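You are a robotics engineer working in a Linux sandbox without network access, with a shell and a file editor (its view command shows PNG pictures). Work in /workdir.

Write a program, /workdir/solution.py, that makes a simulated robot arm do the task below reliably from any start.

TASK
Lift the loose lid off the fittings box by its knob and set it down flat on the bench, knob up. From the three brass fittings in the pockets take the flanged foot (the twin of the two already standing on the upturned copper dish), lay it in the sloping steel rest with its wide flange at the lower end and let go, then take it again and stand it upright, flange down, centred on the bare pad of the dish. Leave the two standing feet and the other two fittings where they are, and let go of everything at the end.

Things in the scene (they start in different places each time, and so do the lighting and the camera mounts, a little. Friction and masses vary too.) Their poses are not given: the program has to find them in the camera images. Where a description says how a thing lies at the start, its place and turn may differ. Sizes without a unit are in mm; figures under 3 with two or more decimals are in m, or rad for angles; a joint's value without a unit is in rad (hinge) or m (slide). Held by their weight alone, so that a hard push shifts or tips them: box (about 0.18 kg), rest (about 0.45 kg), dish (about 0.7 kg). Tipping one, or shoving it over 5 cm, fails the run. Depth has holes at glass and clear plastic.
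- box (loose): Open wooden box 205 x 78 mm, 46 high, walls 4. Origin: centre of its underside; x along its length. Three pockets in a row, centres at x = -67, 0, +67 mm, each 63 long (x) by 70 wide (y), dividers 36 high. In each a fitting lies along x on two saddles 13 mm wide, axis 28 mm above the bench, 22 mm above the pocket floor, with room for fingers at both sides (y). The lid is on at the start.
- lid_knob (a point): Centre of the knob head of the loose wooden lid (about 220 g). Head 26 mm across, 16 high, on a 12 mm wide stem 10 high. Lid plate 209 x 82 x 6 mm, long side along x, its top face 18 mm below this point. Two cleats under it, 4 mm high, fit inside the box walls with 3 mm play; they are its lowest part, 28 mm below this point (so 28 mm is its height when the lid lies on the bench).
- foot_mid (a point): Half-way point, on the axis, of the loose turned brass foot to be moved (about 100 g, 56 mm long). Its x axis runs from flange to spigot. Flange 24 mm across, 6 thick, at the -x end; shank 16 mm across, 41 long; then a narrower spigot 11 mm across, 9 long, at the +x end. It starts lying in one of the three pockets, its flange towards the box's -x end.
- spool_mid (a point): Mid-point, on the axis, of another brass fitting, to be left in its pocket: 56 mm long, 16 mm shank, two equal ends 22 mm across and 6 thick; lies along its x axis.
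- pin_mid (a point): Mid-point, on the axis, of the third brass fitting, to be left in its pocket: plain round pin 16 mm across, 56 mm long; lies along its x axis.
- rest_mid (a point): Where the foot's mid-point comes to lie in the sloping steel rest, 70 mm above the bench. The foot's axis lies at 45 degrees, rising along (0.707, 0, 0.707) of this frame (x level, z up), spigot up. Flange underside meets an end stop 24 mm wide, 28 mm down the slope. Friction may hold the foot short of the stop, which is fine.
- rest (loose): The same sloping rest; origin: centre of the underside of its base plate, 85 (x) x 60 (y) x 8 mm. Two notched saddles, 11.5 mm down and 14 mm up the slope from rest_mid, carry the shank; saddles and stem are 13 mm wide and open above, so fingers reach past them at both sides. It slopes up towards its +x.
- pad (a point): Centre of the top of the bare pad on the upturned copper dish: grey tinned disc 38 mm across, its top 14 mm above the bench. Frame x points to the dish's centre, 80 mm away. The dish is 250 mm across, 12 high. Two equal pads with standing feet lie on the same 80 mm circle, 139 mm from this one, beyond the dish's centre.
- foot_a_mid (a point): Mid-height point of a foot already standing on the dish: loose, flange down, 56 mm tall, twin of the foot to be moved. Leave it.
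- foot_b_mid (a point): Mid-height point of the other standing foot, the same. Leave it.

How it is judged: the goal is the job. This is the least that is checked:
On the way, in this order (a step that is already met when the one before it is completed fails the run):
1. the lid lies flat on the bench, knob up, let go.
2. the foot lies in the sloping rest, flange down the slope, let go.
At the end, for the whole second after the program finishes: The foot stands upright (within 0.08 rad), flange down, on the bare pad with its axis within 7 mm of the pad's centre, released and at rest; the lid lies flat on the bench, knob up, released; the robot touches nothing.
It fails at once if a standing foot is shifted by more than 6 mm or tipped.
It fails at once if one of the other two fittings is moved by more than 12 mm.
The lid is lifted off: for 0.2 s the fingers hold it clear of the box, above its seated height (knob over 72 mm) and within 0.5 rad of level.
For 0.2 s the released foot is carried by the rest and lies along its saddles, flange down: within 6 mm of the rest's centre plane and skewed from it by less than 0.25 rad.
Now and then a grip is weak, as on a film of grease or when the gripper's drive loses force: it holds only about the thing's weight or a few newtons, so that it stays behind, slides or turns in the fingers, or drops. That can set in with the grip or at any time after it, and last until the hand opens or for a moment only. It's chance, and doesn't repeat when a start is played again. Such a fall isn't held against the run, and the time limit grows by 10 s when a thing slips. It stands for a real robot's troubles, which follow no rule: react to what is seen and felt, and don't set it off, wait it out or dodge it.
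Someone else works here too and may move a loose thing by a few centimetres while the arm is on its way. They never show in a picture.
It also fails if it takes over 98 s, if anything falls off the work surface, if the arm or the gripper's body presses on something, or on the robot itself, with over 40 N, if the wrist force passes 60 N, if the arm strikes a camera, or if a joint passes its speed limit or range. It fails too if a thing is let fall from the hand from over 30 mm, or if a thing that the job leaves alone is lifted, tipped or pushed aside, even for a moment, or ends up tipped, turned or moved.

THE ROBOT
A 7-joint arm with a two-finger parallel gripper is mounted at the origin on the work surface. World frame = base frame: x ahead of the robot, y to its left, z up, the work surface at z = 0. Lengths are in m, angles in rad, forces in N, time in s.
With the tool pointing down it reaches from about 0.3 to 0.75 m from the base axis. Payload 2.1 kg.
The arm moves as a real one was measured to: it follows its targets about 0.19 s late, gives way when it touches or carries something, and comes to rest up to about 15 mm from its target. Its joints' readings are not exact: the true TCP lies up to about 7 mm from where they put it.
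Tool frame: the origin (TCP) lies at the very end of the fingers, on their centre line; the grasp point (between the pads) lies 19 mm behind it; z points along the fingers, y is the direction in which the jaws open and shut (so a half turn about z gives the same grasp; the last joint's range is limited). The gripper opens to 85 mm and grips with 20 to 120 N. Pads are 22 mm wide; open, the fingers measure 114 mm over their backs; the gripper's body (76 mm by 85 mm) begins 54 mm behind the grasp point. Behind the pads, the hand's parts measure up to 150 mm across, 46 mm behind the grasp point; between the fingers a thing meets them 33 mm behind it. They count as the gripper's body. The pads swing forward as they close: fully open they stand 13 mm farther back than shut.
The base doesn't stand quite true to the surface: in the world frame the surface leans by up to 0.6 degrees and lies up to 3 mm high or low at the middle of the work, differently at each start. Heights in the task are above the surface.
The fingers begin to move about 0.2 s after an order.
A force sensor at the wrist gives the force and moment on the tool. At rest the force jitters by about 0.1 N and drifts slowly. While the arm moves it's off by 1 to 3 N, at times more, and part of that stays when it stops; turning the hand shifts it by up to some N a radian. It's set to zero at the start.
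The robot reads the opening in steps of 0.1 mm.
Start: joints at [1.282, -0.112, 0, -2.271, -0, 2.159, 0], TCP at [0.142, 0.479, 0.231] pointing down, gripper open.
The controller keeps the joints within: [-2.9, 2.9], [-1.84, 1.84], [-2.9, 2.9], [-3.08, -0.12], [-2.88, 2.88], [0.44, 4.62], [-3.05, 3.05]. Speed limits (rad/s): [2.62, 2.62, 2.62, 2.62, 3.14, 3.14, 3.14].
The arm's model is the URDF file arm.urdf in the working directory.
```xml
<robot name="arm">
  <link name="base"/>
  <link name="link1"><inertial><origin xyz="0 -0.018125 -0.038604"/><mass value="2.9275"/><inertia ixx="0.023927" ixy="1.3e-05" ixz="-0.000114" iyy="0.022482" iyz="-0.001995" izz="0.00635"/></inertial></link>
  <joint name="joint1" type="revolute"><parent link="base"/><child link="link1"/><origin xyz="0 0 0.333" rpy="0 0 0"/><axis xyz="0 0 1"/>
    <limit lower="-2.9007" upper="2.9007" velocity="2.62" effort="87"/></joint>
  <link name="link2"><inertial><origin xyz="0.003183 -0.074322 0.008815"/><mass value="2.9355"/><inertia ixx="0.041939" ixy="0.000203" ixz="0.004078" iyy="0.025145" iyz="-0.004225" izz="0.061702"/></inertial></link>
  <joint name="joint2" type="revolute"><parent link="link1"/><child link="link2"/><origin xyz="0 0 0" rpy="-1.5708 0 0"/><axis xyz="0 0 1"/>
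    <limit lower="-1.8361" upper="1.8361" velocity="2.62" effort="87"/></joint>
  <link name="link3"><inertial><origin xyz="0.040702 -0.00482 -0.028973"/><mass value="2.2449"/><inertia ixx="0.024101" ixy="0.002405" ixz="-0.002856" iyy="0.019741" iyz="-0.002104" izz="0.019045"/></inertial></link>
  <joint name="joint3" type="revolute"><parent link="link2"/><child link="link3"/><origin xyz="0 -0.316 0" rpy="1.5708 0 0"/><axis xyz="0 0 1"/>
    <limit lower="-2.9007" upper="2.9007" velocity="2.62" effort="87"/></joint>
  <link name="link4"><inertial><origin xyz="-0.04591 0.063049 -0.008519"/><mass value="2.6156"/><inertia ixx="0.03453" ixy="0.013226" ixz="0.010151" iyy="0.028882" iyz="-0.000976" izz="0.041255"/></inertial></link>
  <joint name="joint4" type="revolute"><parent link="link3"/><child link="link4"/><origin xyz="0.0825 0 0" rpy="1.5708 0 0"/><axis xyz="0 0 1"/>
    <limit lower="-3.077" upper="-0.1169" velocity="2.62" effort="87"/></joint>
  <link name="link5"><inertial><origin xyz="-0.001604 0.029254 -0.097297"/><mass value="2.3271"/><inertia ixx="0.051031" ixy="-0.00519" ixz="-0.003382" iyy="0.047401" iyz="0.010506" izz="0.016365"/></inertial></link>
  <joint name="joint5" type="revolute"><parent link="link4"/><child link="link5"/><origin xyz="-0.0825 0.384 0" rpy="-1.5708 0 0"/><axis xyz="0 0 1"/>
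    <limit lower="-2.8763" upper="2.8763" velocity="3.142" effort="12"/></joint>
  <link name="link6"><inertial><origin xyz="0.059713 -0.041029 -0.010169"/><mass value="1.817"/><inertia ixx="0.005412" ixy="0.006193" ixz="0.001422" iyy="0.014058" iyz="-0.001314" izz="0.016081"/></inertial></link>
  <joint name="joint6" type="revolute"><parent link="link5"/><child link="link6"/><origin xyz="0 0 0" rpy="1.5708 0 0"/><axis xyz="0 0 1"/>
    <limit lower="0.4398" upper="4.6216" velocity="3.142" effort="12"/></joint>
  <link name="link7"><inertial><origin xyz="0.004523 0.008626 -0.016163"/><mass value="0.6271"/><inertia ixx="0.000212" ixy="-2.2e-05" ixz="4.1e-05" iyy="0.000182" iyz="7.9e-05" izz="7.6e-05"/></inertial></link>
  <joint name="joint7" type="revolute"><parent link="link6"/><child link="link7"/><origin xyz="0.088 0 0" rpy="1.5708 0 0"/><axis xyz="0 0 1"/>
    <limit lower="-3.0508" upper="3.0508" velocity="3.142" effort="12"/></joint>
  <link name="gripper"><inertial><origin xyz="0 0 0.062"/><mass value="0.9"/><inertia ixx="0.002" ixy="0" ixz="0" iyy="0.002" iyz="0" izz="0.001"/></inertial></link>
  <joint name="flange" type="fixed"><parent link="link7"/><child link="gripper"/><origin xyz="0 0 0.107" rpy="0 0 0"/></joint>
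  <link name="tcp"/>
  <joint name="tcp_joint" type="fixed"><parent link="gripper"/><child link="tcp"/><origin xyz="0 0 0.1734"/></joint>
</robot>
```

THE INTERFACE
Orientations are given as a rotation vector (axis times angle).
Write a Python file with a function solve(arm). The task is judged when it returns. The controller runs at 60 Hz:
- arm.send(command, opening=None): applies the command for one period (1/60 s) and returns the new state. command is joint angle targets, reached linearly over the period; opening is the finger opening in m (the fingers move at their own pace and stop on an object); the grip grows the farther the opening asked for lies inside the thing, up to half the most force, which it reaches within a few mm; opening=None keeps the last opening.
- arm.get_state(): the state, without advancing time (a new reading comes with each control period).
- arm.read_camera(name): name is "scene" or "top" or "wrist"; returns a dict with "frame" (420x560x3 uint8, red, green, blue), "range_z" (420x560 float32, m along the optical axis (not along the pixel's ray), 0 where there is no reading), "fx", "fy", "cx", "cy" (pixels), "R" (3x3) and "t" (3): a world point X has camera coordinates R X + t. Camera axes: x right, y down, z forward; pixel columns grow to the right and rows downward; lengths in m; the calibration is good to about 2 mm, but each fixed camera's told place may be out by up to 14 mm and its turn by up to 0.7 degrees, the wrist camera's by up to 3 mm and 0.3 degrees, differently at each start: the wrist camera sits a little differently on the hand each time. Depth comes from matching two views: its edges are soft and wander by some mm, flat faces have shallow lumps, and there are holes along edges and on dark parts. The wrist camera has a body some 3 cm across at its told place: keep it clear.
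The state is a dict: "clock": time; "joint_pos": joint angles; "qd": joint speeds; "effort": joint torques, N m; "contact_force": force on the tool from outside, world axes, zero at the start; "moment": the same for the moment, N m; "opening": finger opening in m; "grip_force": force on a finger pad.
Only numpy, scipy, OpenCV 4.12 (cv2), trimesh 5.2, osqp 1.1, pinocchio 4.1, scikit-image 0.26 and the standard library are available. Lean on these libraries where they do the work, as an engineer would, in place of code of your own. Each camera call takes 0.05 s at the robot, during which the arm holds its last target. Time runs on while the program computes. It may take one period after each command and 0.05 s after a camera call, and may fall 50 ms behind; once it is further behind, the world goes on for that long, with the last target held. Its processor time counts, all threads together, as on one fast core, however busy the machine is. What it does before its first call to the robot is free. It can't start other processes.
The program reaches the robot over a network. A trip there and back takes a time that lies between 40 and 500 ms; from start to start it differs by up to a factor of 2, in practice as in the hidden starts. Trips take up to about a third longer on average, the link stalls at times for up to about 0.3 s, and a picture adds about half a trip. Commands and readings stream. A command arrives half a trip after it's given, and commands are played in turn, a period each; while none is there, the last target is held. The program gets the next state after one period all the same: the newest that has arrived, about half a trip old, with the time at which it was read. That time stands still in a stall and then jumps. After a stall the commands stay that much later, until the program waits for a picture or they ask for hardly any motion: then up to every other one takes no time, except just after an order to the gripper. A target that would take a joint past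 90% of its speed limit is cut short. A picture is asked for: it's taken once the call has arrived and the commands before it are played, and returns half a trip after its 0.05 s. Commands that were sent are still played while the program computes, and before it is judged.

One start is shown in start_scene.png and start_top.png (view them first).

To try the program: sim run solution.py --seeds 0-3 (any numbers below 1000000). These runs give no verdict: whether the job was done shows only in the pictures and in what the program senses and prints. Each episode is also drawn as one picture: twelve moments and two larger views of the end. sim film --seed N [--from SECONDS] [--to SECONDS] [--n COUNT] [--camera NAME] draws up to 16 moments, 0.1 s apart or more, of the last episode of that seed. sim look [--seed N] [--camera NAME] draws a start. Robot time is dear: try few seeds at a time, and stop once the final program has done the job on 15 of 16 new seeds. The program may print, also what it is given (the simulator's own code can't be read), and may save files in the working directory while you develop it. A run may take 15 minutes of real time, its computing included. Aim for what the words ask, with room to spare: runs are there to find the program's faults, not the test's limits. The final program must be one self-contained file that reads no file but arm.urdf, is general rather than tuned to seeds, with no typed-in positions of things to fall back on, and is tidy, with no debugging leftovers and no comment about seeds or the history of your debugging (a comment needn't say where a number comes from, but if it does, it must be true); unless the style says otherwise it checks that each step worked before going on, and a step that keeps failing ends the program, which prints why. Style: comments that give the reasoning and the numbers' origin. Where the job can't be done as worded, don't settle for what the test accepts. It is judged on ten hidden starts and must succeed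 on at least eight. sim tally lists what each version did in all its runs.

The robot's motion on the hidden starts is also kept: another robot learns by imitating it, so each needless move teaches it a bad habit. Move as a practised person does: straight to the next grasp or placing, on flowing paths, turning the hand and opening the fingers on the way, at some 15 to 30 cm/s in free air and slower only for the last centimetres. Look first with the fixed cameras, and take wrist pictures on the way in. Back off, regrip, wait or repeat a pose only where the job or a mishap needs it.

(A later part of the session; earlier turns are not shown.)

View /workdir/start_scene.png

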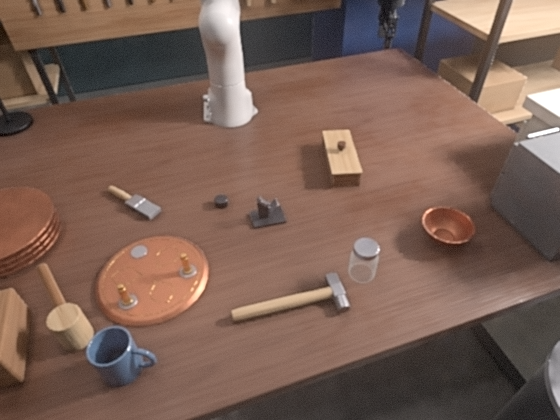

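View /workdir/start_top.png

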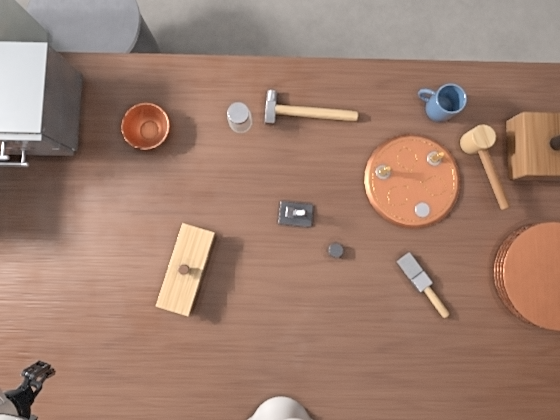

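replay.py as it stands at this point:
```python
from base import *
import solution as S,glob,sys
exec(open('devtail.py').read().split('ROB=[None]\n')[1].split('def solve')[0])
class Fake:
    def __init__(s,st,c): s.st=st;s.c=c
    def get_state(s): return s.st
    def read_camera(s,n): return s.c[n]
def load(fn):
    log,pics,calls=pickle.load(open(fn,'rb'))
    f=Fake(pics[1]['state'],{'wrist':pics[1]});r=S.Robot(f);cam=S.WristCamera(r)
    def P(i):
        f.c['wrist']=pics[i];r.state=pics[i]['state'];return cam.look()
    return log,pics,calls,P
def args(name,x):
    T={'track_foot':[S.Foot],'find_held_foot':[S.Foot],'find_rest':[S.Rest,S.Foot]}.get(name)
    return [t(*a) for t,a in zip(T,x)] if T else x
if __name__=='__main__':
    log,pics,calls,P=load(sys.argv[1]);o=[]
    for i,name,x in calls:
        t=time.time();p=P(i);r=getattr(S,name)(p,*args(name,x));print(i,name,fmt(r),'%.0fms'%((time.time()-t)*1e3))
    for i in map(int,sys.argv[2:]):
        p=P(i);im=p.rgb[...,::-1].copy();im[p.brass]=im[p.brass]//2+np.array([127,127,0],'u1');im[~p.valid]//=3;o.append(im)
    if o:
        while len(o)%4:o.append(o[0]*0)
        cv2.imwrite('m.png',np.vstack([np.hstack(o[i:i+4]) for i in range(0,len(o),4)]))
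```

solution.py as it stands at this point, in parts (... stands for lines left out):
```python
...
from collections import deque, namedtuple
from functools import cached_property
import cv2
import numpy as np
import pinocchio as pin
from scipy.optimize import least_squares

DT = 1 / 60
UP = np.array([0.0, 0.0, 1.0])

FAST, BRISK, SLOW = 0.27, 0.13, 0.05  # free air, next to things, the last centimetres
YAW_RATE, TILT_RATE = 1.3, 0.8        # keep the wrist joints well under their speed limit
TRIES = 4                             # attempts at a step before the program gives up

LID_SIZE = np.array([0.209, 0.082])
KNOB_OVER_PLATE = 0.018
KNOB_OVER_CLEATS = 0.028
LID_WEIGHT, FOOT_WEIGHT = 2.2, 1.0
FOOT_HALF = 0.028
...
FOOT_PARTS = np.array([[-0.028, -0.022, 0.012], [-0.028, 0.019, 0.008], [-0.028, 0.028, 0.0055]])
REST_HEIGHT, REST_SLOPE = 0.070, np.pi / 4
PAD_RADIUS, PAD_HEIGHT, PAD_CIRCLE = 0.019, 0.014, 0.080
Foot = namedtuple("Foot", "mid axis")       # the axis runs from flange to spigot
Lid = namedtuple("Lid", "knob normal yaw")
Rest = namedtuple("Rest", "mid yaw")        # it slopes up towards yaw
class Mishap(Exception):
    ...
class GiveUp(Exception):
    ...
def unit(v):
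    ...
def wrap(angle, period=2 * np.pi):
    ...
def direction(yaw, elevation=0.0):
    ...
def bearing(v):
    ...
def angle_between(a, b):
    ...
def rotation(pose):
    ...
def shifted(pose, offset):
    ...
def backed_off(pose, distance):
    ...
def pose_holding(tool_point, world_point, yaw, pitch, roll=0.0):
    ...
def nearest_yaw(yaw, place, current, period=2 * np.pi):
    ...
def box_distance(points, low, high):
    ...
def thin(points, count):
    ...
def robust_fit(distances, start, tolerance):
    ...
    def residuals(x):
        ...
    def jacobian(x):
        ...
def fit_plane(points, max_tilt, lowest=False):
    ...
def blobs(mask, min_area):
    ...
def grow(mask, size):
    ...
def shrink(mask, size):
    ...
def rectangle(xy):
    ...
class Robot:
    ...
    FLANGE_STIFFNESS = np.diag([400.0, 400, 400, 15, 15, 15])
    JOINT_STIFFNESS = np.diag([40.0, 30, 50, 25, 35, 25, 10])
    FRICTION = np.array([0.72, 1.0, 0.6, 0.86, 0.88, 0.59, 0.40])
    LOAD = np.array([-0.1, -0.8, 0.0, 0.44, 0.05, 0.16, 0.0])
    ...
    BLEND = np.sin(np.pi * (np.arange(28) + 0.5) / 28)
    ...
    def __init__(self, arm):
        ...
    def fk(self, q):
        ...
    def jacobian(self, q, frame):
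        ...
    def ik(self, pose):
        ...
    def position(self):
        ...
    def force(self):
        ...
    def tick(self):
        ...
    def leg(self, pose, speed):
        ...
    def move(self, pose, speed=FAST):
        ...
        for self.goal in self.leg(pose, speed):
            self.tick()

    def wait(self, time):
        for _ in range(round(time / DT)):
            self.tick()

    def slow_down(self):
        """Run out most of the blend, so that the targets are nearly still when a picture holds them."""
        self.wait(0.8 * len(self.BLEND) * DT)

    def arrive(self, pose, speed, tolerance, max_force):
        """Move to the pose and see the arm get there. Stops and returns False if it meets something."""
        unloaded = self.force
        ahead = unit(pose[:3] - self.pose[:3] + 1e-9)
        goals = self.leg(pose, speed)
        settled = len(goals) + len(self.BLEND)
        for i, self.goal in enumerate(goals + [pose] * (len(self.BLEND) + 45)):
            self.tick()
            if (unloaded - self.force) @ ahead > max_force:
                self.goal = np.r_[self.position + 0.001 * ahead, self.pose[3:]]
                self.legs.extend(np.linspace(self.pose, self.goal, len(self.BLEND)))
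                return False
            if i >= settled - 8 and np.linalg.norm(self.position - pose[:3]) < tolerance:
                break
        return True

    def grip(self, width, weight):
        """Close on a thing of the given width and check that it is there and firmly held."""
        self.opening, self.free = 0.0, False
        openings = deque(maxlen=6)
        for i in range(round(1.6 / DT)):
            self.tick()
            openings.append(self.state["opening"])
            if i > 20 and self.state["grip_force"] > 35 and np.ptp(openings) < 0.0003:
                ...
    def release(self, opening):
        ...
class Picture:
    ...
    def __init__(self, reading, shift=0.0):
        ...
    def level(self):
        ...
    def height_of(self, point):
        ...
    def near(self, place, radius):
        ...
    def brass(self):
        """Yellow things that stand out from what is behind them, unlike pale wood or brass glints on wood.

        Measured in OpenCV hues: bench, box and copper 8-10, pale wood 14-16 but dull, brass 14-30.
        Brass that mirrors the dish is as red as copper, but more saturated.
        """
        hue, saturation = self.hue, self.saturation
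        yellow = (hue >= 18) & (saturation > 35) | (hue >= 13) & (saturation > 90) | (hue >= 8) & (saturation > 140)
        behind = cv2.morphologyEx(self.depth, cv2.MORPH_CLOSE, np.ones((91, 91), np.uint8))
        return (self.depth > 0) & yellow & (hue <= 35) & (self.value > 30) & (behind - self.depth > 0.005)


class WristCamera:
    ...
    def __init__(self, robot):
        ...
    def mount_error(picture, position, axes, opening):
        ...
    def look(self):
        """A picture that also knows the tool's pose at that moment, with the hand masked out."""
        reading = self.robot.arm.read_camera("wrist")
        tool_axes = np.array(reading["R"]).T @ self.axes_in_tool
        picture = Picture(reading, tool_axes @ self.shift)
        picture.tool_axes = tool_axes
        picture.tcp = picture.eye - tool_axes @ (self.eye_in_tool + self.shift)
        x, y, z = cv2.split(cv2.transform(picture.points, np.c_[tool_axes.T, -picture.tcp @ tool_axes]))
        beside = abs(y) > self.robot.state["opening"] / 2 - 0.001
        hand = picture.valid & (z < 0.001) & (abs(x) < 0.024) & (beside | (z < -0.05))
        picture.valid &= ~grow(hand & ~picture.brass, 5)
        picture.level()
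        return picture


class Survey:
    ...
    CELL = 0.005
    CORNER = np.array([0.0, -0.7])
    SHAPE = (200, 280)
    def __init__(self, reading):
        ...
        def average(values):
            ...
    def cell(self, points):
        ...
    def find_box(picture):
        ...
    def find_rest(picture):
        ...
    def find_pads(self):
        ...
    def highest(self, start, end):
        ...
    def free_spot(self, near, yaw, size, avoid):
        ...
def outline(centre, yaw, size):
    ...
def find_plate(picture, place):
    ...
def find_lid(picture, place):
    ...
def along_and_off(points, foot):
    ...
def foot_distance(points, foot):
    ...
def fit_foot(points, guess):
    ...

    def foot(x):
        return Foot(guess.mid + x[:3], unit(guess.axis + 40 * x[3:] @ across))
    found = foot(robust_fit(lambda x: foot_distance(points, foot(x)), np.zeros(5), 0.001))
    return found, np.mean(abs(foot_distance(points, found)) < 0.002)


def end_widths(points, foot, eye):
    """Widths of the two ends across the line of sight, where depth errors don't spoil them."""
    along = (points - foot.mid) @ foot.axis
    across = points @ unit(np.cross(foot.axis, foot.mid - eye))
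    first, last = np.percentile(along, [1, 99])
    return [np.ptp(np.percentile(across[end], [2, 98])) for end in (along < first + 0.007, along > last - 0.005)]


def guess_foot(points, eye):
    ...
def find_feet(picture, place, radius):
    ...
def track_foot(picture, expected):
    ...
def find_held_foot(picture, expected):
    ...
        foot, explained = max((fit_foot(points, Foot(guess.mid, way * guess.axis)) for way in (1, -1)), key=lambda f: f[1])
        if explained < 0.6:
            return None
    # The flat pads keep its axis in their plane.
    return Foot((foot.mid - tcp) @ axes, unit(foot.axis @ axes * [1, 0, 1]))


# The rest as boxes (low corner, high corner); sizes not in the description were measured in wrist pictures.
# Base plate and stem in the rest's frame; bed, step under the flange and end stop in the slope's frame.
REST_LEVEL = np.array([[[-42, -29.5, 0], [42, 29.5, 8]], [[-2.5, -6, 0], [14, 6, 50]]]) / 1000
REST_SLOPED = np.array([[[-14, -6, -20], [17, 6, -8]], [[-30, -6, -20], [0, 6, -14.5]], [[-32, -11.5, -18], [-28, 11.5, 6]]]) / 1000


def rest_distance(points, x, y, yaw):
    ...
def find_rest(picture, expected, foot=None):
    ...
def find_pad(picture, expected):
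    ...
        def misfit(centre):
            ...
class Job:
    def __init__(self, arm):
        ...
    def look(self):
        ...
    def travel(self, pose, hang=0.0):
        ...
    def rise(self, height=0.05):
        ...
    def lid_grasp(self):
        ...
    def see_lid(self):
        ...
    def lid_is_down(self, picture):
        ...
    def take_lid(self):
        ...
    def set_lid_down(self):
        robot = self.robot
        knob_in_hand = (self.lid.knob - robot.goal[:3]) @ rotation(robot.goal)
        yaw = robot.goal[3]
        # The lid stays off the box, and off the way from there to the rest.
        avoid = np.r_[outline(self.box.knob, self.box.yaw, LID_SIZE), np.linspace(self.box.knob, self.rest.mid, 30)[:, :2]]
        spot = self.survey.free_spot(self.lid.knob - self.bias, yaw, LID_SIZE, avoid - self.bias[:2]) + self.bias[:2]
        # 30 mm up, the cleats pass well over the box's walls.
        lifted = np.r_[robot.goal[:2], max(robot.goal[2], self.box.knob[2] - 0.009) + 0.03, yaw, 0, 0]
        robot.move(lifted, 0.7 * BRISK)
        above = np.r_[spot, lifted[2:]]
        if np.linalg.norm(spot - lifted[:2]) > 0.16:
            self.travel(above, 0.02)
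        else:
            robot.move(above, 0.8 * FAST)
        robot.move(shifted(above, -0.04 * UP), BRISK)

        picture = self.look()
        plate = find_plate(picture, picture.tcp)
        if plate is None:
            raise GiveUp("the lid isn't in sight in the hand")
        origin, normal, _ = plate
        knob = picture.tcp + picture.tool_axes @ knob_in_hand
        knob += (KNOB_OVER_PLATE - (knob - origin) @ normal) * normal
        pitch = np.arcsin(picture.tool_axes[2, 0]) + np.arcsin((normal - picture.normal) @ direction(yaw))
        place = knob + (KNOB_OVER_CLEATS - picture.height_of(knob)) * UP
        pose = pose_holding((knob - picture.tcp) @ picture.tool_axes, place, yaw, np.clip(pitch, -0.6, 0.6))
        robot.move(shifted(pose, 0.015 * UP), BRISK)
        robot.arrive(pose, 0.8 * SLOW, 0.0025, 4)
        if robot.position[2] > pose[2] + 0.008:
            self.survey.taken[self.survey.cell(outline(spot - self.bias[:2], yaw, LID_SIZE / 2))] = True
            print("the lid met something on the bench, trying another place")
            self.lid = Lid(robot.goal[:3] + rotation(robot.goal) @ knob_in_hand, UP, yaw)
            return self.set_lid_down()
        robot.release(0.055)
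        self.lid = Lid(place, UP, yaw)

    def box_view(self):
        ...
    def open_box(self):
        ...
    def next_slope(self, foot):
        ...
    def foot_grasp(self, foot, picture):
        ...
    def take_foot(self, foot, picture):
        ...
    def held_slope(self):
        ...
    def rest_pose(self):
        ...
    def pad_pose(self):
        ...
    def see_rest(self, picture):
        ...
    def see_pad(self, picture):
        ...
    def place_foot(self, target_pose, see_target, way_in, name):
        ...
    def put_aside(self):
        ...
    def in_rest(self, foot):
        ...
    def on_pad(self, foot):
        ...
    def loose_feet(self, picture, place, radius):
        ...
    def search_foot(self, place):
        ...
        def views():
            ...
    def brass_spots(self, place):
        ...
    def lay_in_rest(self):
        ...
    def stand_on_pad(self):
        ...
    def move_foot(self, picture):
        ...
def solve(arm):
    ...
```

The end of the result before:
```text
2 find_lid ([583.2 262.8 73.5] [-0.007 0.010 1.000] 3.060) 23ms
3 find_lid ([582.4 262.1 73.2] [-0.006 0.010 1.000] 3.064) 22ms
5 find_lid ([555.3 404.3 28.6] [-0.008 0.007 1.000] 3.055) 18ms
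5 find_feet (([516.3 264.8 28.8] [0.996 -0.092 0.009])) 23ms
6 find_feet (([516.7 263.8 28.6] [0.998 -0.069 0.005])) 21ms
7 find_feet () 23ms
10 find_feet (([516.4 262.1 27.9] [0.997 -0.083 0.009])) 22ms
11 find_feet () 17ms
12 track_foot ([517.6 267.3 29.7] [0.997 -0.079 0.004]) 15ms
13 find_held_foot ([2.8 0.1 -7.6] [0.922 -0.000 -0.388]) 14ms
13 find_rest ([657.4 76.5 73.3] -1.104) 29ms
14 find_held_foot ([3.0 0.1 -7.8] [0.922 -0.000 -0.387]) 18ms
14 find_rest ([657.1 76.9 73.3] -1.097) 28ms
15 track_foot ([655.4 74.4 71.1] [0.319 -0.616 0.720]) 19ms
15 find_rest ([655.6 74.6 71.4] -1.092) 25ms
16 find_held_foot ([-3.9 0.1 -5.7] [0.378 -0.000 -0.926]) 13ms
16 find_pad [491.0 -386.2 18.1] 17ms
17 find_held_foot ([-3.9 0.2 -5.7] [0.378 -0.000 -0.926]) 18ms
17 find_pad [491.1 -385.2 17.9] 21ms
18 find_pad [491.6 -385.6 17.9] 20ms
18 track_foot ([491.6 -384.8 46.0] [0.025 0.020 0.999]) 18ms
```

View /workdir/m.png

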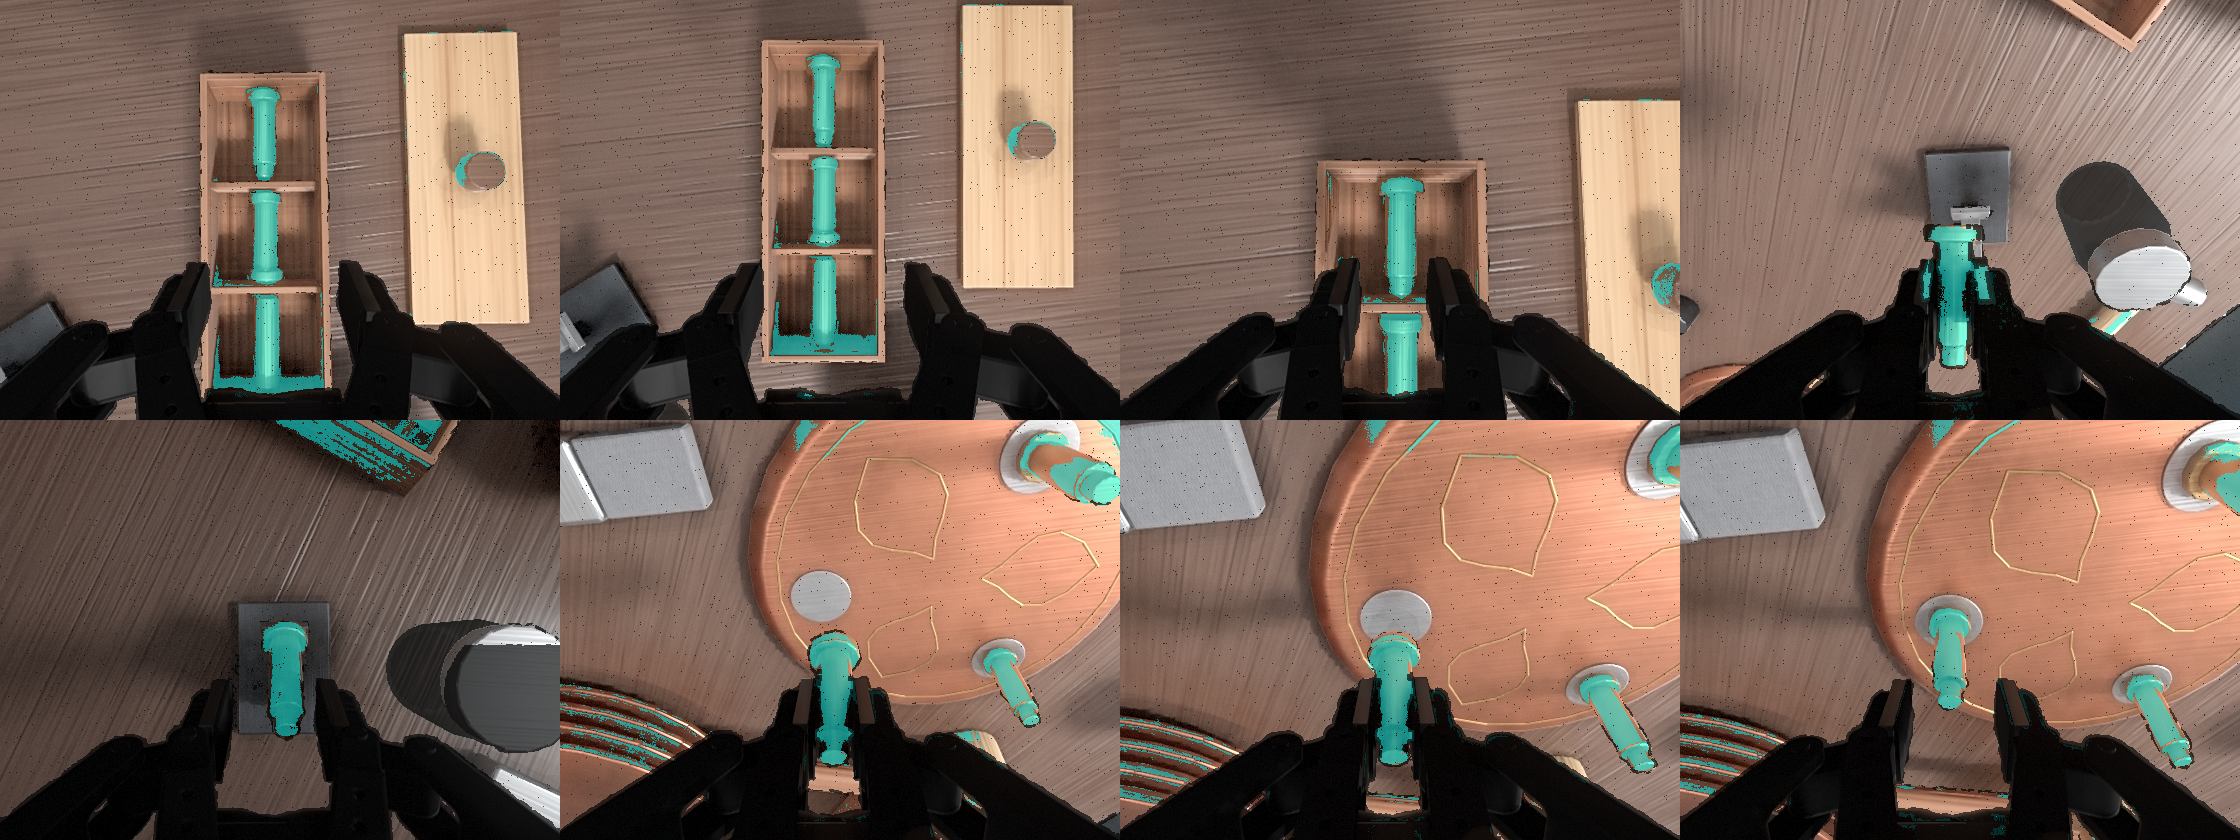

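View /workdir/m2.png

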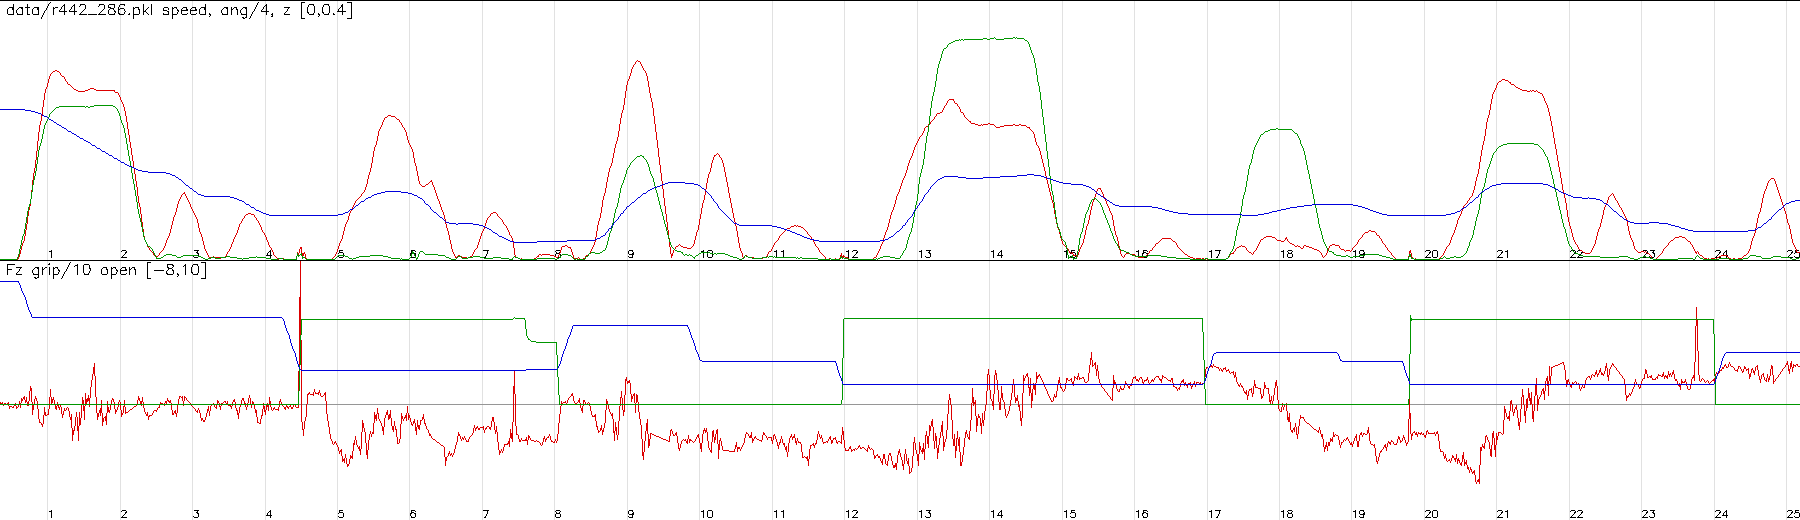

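```bash
cd /workdir; python3 - <<'E'
s=open('solution.py').read()
def rep(a,b):
    global s
    assert s.count(a)==1,(a,s.count(a));s=s.replace(a,b)
def span(a,b,new):
    global s
    i=s.index(a);j=s.index(b,i);s=s[:i]+new+s[j:]
rep('''        yellow = (hue >= 18) & (saturation > 35) | (hue >= 13) & (saturation > 90) | (hue >= 8) & (saturation > 140)
''','''        yellow = (hue >= 18) & (saturation > 35) | (hue >= 13) & (saturation > 90)
        yellow |= (hue >= 8) & (saturation > 140) & (self.value > 110)
''')
rep("Brass that mirrors the dish is as red as copper, but more saturated.","Brass that mirrors the dish is as red as copper but more saturated, and brighter than shaded wood.")
span("def end_widths","# The rest as boxes",'''def shows_foot(points, foot):
    """Whether points lie on a flange at one end and a spigot at the other. Spool and pin have no spigot."""
    along, off = along_and_off(points, foot)
    flange = np.mean((abs(along + 0.025) < 0.005) & (off > 0.0095) & (off < 0.014))
    tip = off[(abs(along - 0.0255) < 0.004) & (off < 0.014)]
    return flange > 0.03 and len(tip) > 0.015 * len(points) and np.median(tip) < 0.0069


def identify_foot(points, eye):
    """The foot that a blob of points shows, whichever way round it lies, or None."""
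    centre = points.mean(0)
    axis = np.linalg.eigh(np.cov(points.T))[1][:, 2]
    middle = centre + np.mean(np.percentile((points - centre) @ axis, [1, 99])) * axis
    # The visible side of the shank is about 6 mm nearer than its axis.
    middle = middle + 0.006 * unit(np.cross(axis, np.cross(centre - eye, axis)))
    fits = [fit_foot(points, Foot(middle, way * axis)) for way in (1, -1)]
    fits = [(explained, foot) for foot, explained in fits if explained > 0.6 and shows_foot(points, foot)]
    return max(fits, key=lambda fit: fit[0])[1] if fits else None


def find_feet(picture, place, radius):
    """All feet near a place, nearest first."""
    feet = []
    brass = picture.brass & picture.near(place, radius) & (picture.height > 0.003)
    brass &= grow(shrink(cv2.medianBlur(brass.astype(np.uint8), 3) > 0, 5), 7)
    for blob in blobs(grow(brass, 3), 150)[:8]:
        points = picture.points[blob & brass]
        along = points @ np.linalg.eigh(np.cov(points.T))[1][:, 2]
        first, last = np.percentile(along, [1, 99])
        if not 0.03 < last - first < 0.2:
            continue
        # Seen at a slant, fittings in neighbouring pockets (67 mm apart) run together.
        count = round((last - first + 0.011) / 0.067)
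        piece = np.clip((count * (along - first) / (last - first)).astype(int), 0, count - 1)
        feet += [identify_foot(points[piece == i], picture.eye) for i in range(count) if np.sum(piece == i) > 100]
    return sorted(filter(None, feet), key=lambda foot: np.linalg.norm(foot.mid[:2] - place[:2]))


def track_foot(picture, expected):
    """The foot, if it is about where it is expected."""
    points = picture.points[picture.brass & picture.near(expected.mid, 0.05)]
    close = points[foot_distance(points, expected) < 0.007]
    if len(close) < 250:
        return None
    foot, explained = fit_foot(close, expected)
    return foot if explained > 0.7 and shows_foot(points[foot_distance(points, foot) < 0.007], foot) else None


def find_held_foot(picture, expected):
    """The foot between the fingers, in the tool frame; it may have slid or turned from where it was."""
    axes, tcp = picture.tool_axes, picture.tcp
    foot = track_foot(picture, Foot(tcp + axes @ expected.mid, axes @ expected.axis))
    if foot is None:
        points = picture.points[picture.brass & picture.near(tcp, 0.06)]
        local = (points - tcp) @ axes
        points = points[(abs(local[:, 1]) < 0.014) & (np.linalg.norm(local, axis=1) < 0.06)]
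        foot = identify_foot(points, picture.eye) if len(points) > 250 else None
    if foot is None:
        return None
    # The flat pads keep its axis in their plane.
    return Foot((foot.mid - tcp) @ axes, unit(foot.axis @ axes * [1, 0, 1]))


''')
rep("        picture.valid &= ~grow(hand & ~picture.brass, 5)\n","""        # The pads' sides mirror a held foot; the flange may stand out beside them.
        pads = hand & (abs(x) < 0.014) & (abs(y) > 0.009) & (z < -0.002)
        picture.valid &= ~grow(pads | hand & ~picture.brass, 5)
""")
span("    def slow_down","    def grip",'''    def slow_down(self):
        """A picture holds the targets for a moment. From half speed, the arm's lag carries it through that."""
        self.wait(0.55 * len(self.BLEND) * DT)

    def arrive(self, pose, speed, tolerance, max_force):
        """Move to the pose and see the arm get there. Stops and returns False if it meets something.

        It returns up to 3 mm early, which the arm makes up before the fingers answer an order.
        """
        unloaded = self.force
        ahead = unit(pose[:3] - self.pose[:3] + 1e-9)
        for self.goal in self.leg(pose, speed) + [pose] * (len(self.BLEND) + 45):
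            self.tick()
            if (unloaded - self.force) @ ahead > max_force:
                self.goal = np.r_[self.position + 0.001 * ahead, self.pose[3:]]
                self.legs.extend(np.linspace(self.pose, self.goal, len(self.BLEND)))
                return False
            error = pose[:3] - self.position
            if self.goal is pose and error @ ahead < 0.003 and np.linalg.norm(np.cross(error, ahead)) < tolerance:
                break
        return True

''')
rep("YAW_RATE, TILT_RATE = 1.3, 0.8 ","YAW_RATE, TILT_RATE = 1.3, 1.0 ")
rep("robot.move(shifted(pose, 0.015 * UP), BRISK)\n        robot.arrive(pose, 0.8","robot.move(shifted(pose, 0.018 * UP), BRISK)\n        robot.arrive(pose, 0.8")
open('solution.py','w').write(s)
E
python3 replay.py data/r565_281.pkl; python3 replay.py data/r442_286.pkl
```

```text
2 find_lid ([583.2 262.8 73.5] [-0.007 0.010 1.000] 3.060) 22ms
3 find_lid ([582.4 262.1 73.2] [-0.006 0.010 1.000] 3.064) 21ms
5 find_lid ([555.3 404.3 28.6] [-0.008 0.007 1.000] 3.055) 18ms
5 find_feet (([516.5 264.7 28.8] [0.996 -0.087 0.009])) 27ms
6 find_feet (([516.7 264.1 28.6] [0.998 -0.066 0.008])) 31ms
7 find_feet (([517.8 263.3 27.7] [0.996 -0.090 0.006])) 37ms
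10 find_feet (([516.5 262.2 28.0] [0.996 -0.087 0.014])) 29ms
11 find_feet (([520.9 264.9 29.8] [0.997 -0.075 0.018])) 33ms
12 track_foot ([516.6 267.4 29.8] [0.997 -0.081 0.006]) 18ms
13 find_held_foot ([3.2 0.1 -7.8] [0.922 -0.000 -0.388]) 14ms
13 find_rest ([657.4 76.5 73.3] -1.104) 25ms
14 find_held_foot ([3.0 0.1 -7.8] [0.922 -0.000 -0.386]) 13ms
14 find_rest ([657.1 76.9 73.3] -1.097) 21ms
15 track_foot ([655.5 74.4 71.1] [0.317 -0.617 0.720]) 13ms
15 find_rest ([655.6 74.6 71.4] -1.092) 20ms
16 find_held_foot ([-3.9 0.2 -5.7] [0.377 -0.000 -0.926]) 13ms
16 find_pad [491.0 -386.2 18.1] 15ms
17 find_held_foot ([-3.9 0.3 -5.8] [0.374 -0.000 -0.927]) 13ms
17 find_pad [491.1 -385.2 17.9] 15ms
18 find_pad [491.6 -385.6 17.9] 15ms
18 track_foot ([491.6 -384.8 46.0] [0.024 0.019 1.000]) 13ms
2 find_lid ([434.7 283.9 78.5] [-0.014 0.003 1.000] 3.130) 21ms
3 find_lid ([434.2 283.9 78.2] [-0.014 0.003 1.000] 3.126) 23ms
5 find_lid ([429.9 425.5 35.2] [-0.014 0.000 1.000] 3.130) 18ms
5 find_feet (([437.3 281.4 34.5] [1.000 -0.009 0.009])) 32ms
6 track_foot ([436.9 282.1 34.6] [1.000 -0.024 0.017]) 17ms
7 find_held_foot ([2.8 0.3 -8.1] [0.918 0.000 -0.395]) 17ms
7 find_rest ([488.7 -98.6 76.6] -2.031) 33ms
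8 find_held_foot ([2.7 0.2 -8.1] [0.919 0.000 -0.393]) 15ms
8 find_rest ([489.8 -98.5 76.4] -2.024) 27ms
9 track_foot ([487.0 -98.7 74.6] [-0.301 -0.634 0.713]) 18ms
9 find_rest ([486.8 -98.4 75.3] -2.022) 21ms
10 find_held_foot ([-3.5 0.2 -5.1] [0.378 0.000 -0.926]) 18ms
10 find_pad [452.7 -375.1 19.4] 16ms
11 find_held_foot ([-3.4 0.1 -5.1] [0.377 0.000 -0.926]) 18ms
11 find_pad [452.4 -375.3 19.2] 15ms
12 find_pad [452.5 -376.1 19.3] 15ms
12 track_foot ([452.8 -375.5 47.5] [0.004 0.008 1.000]) 13ms
```

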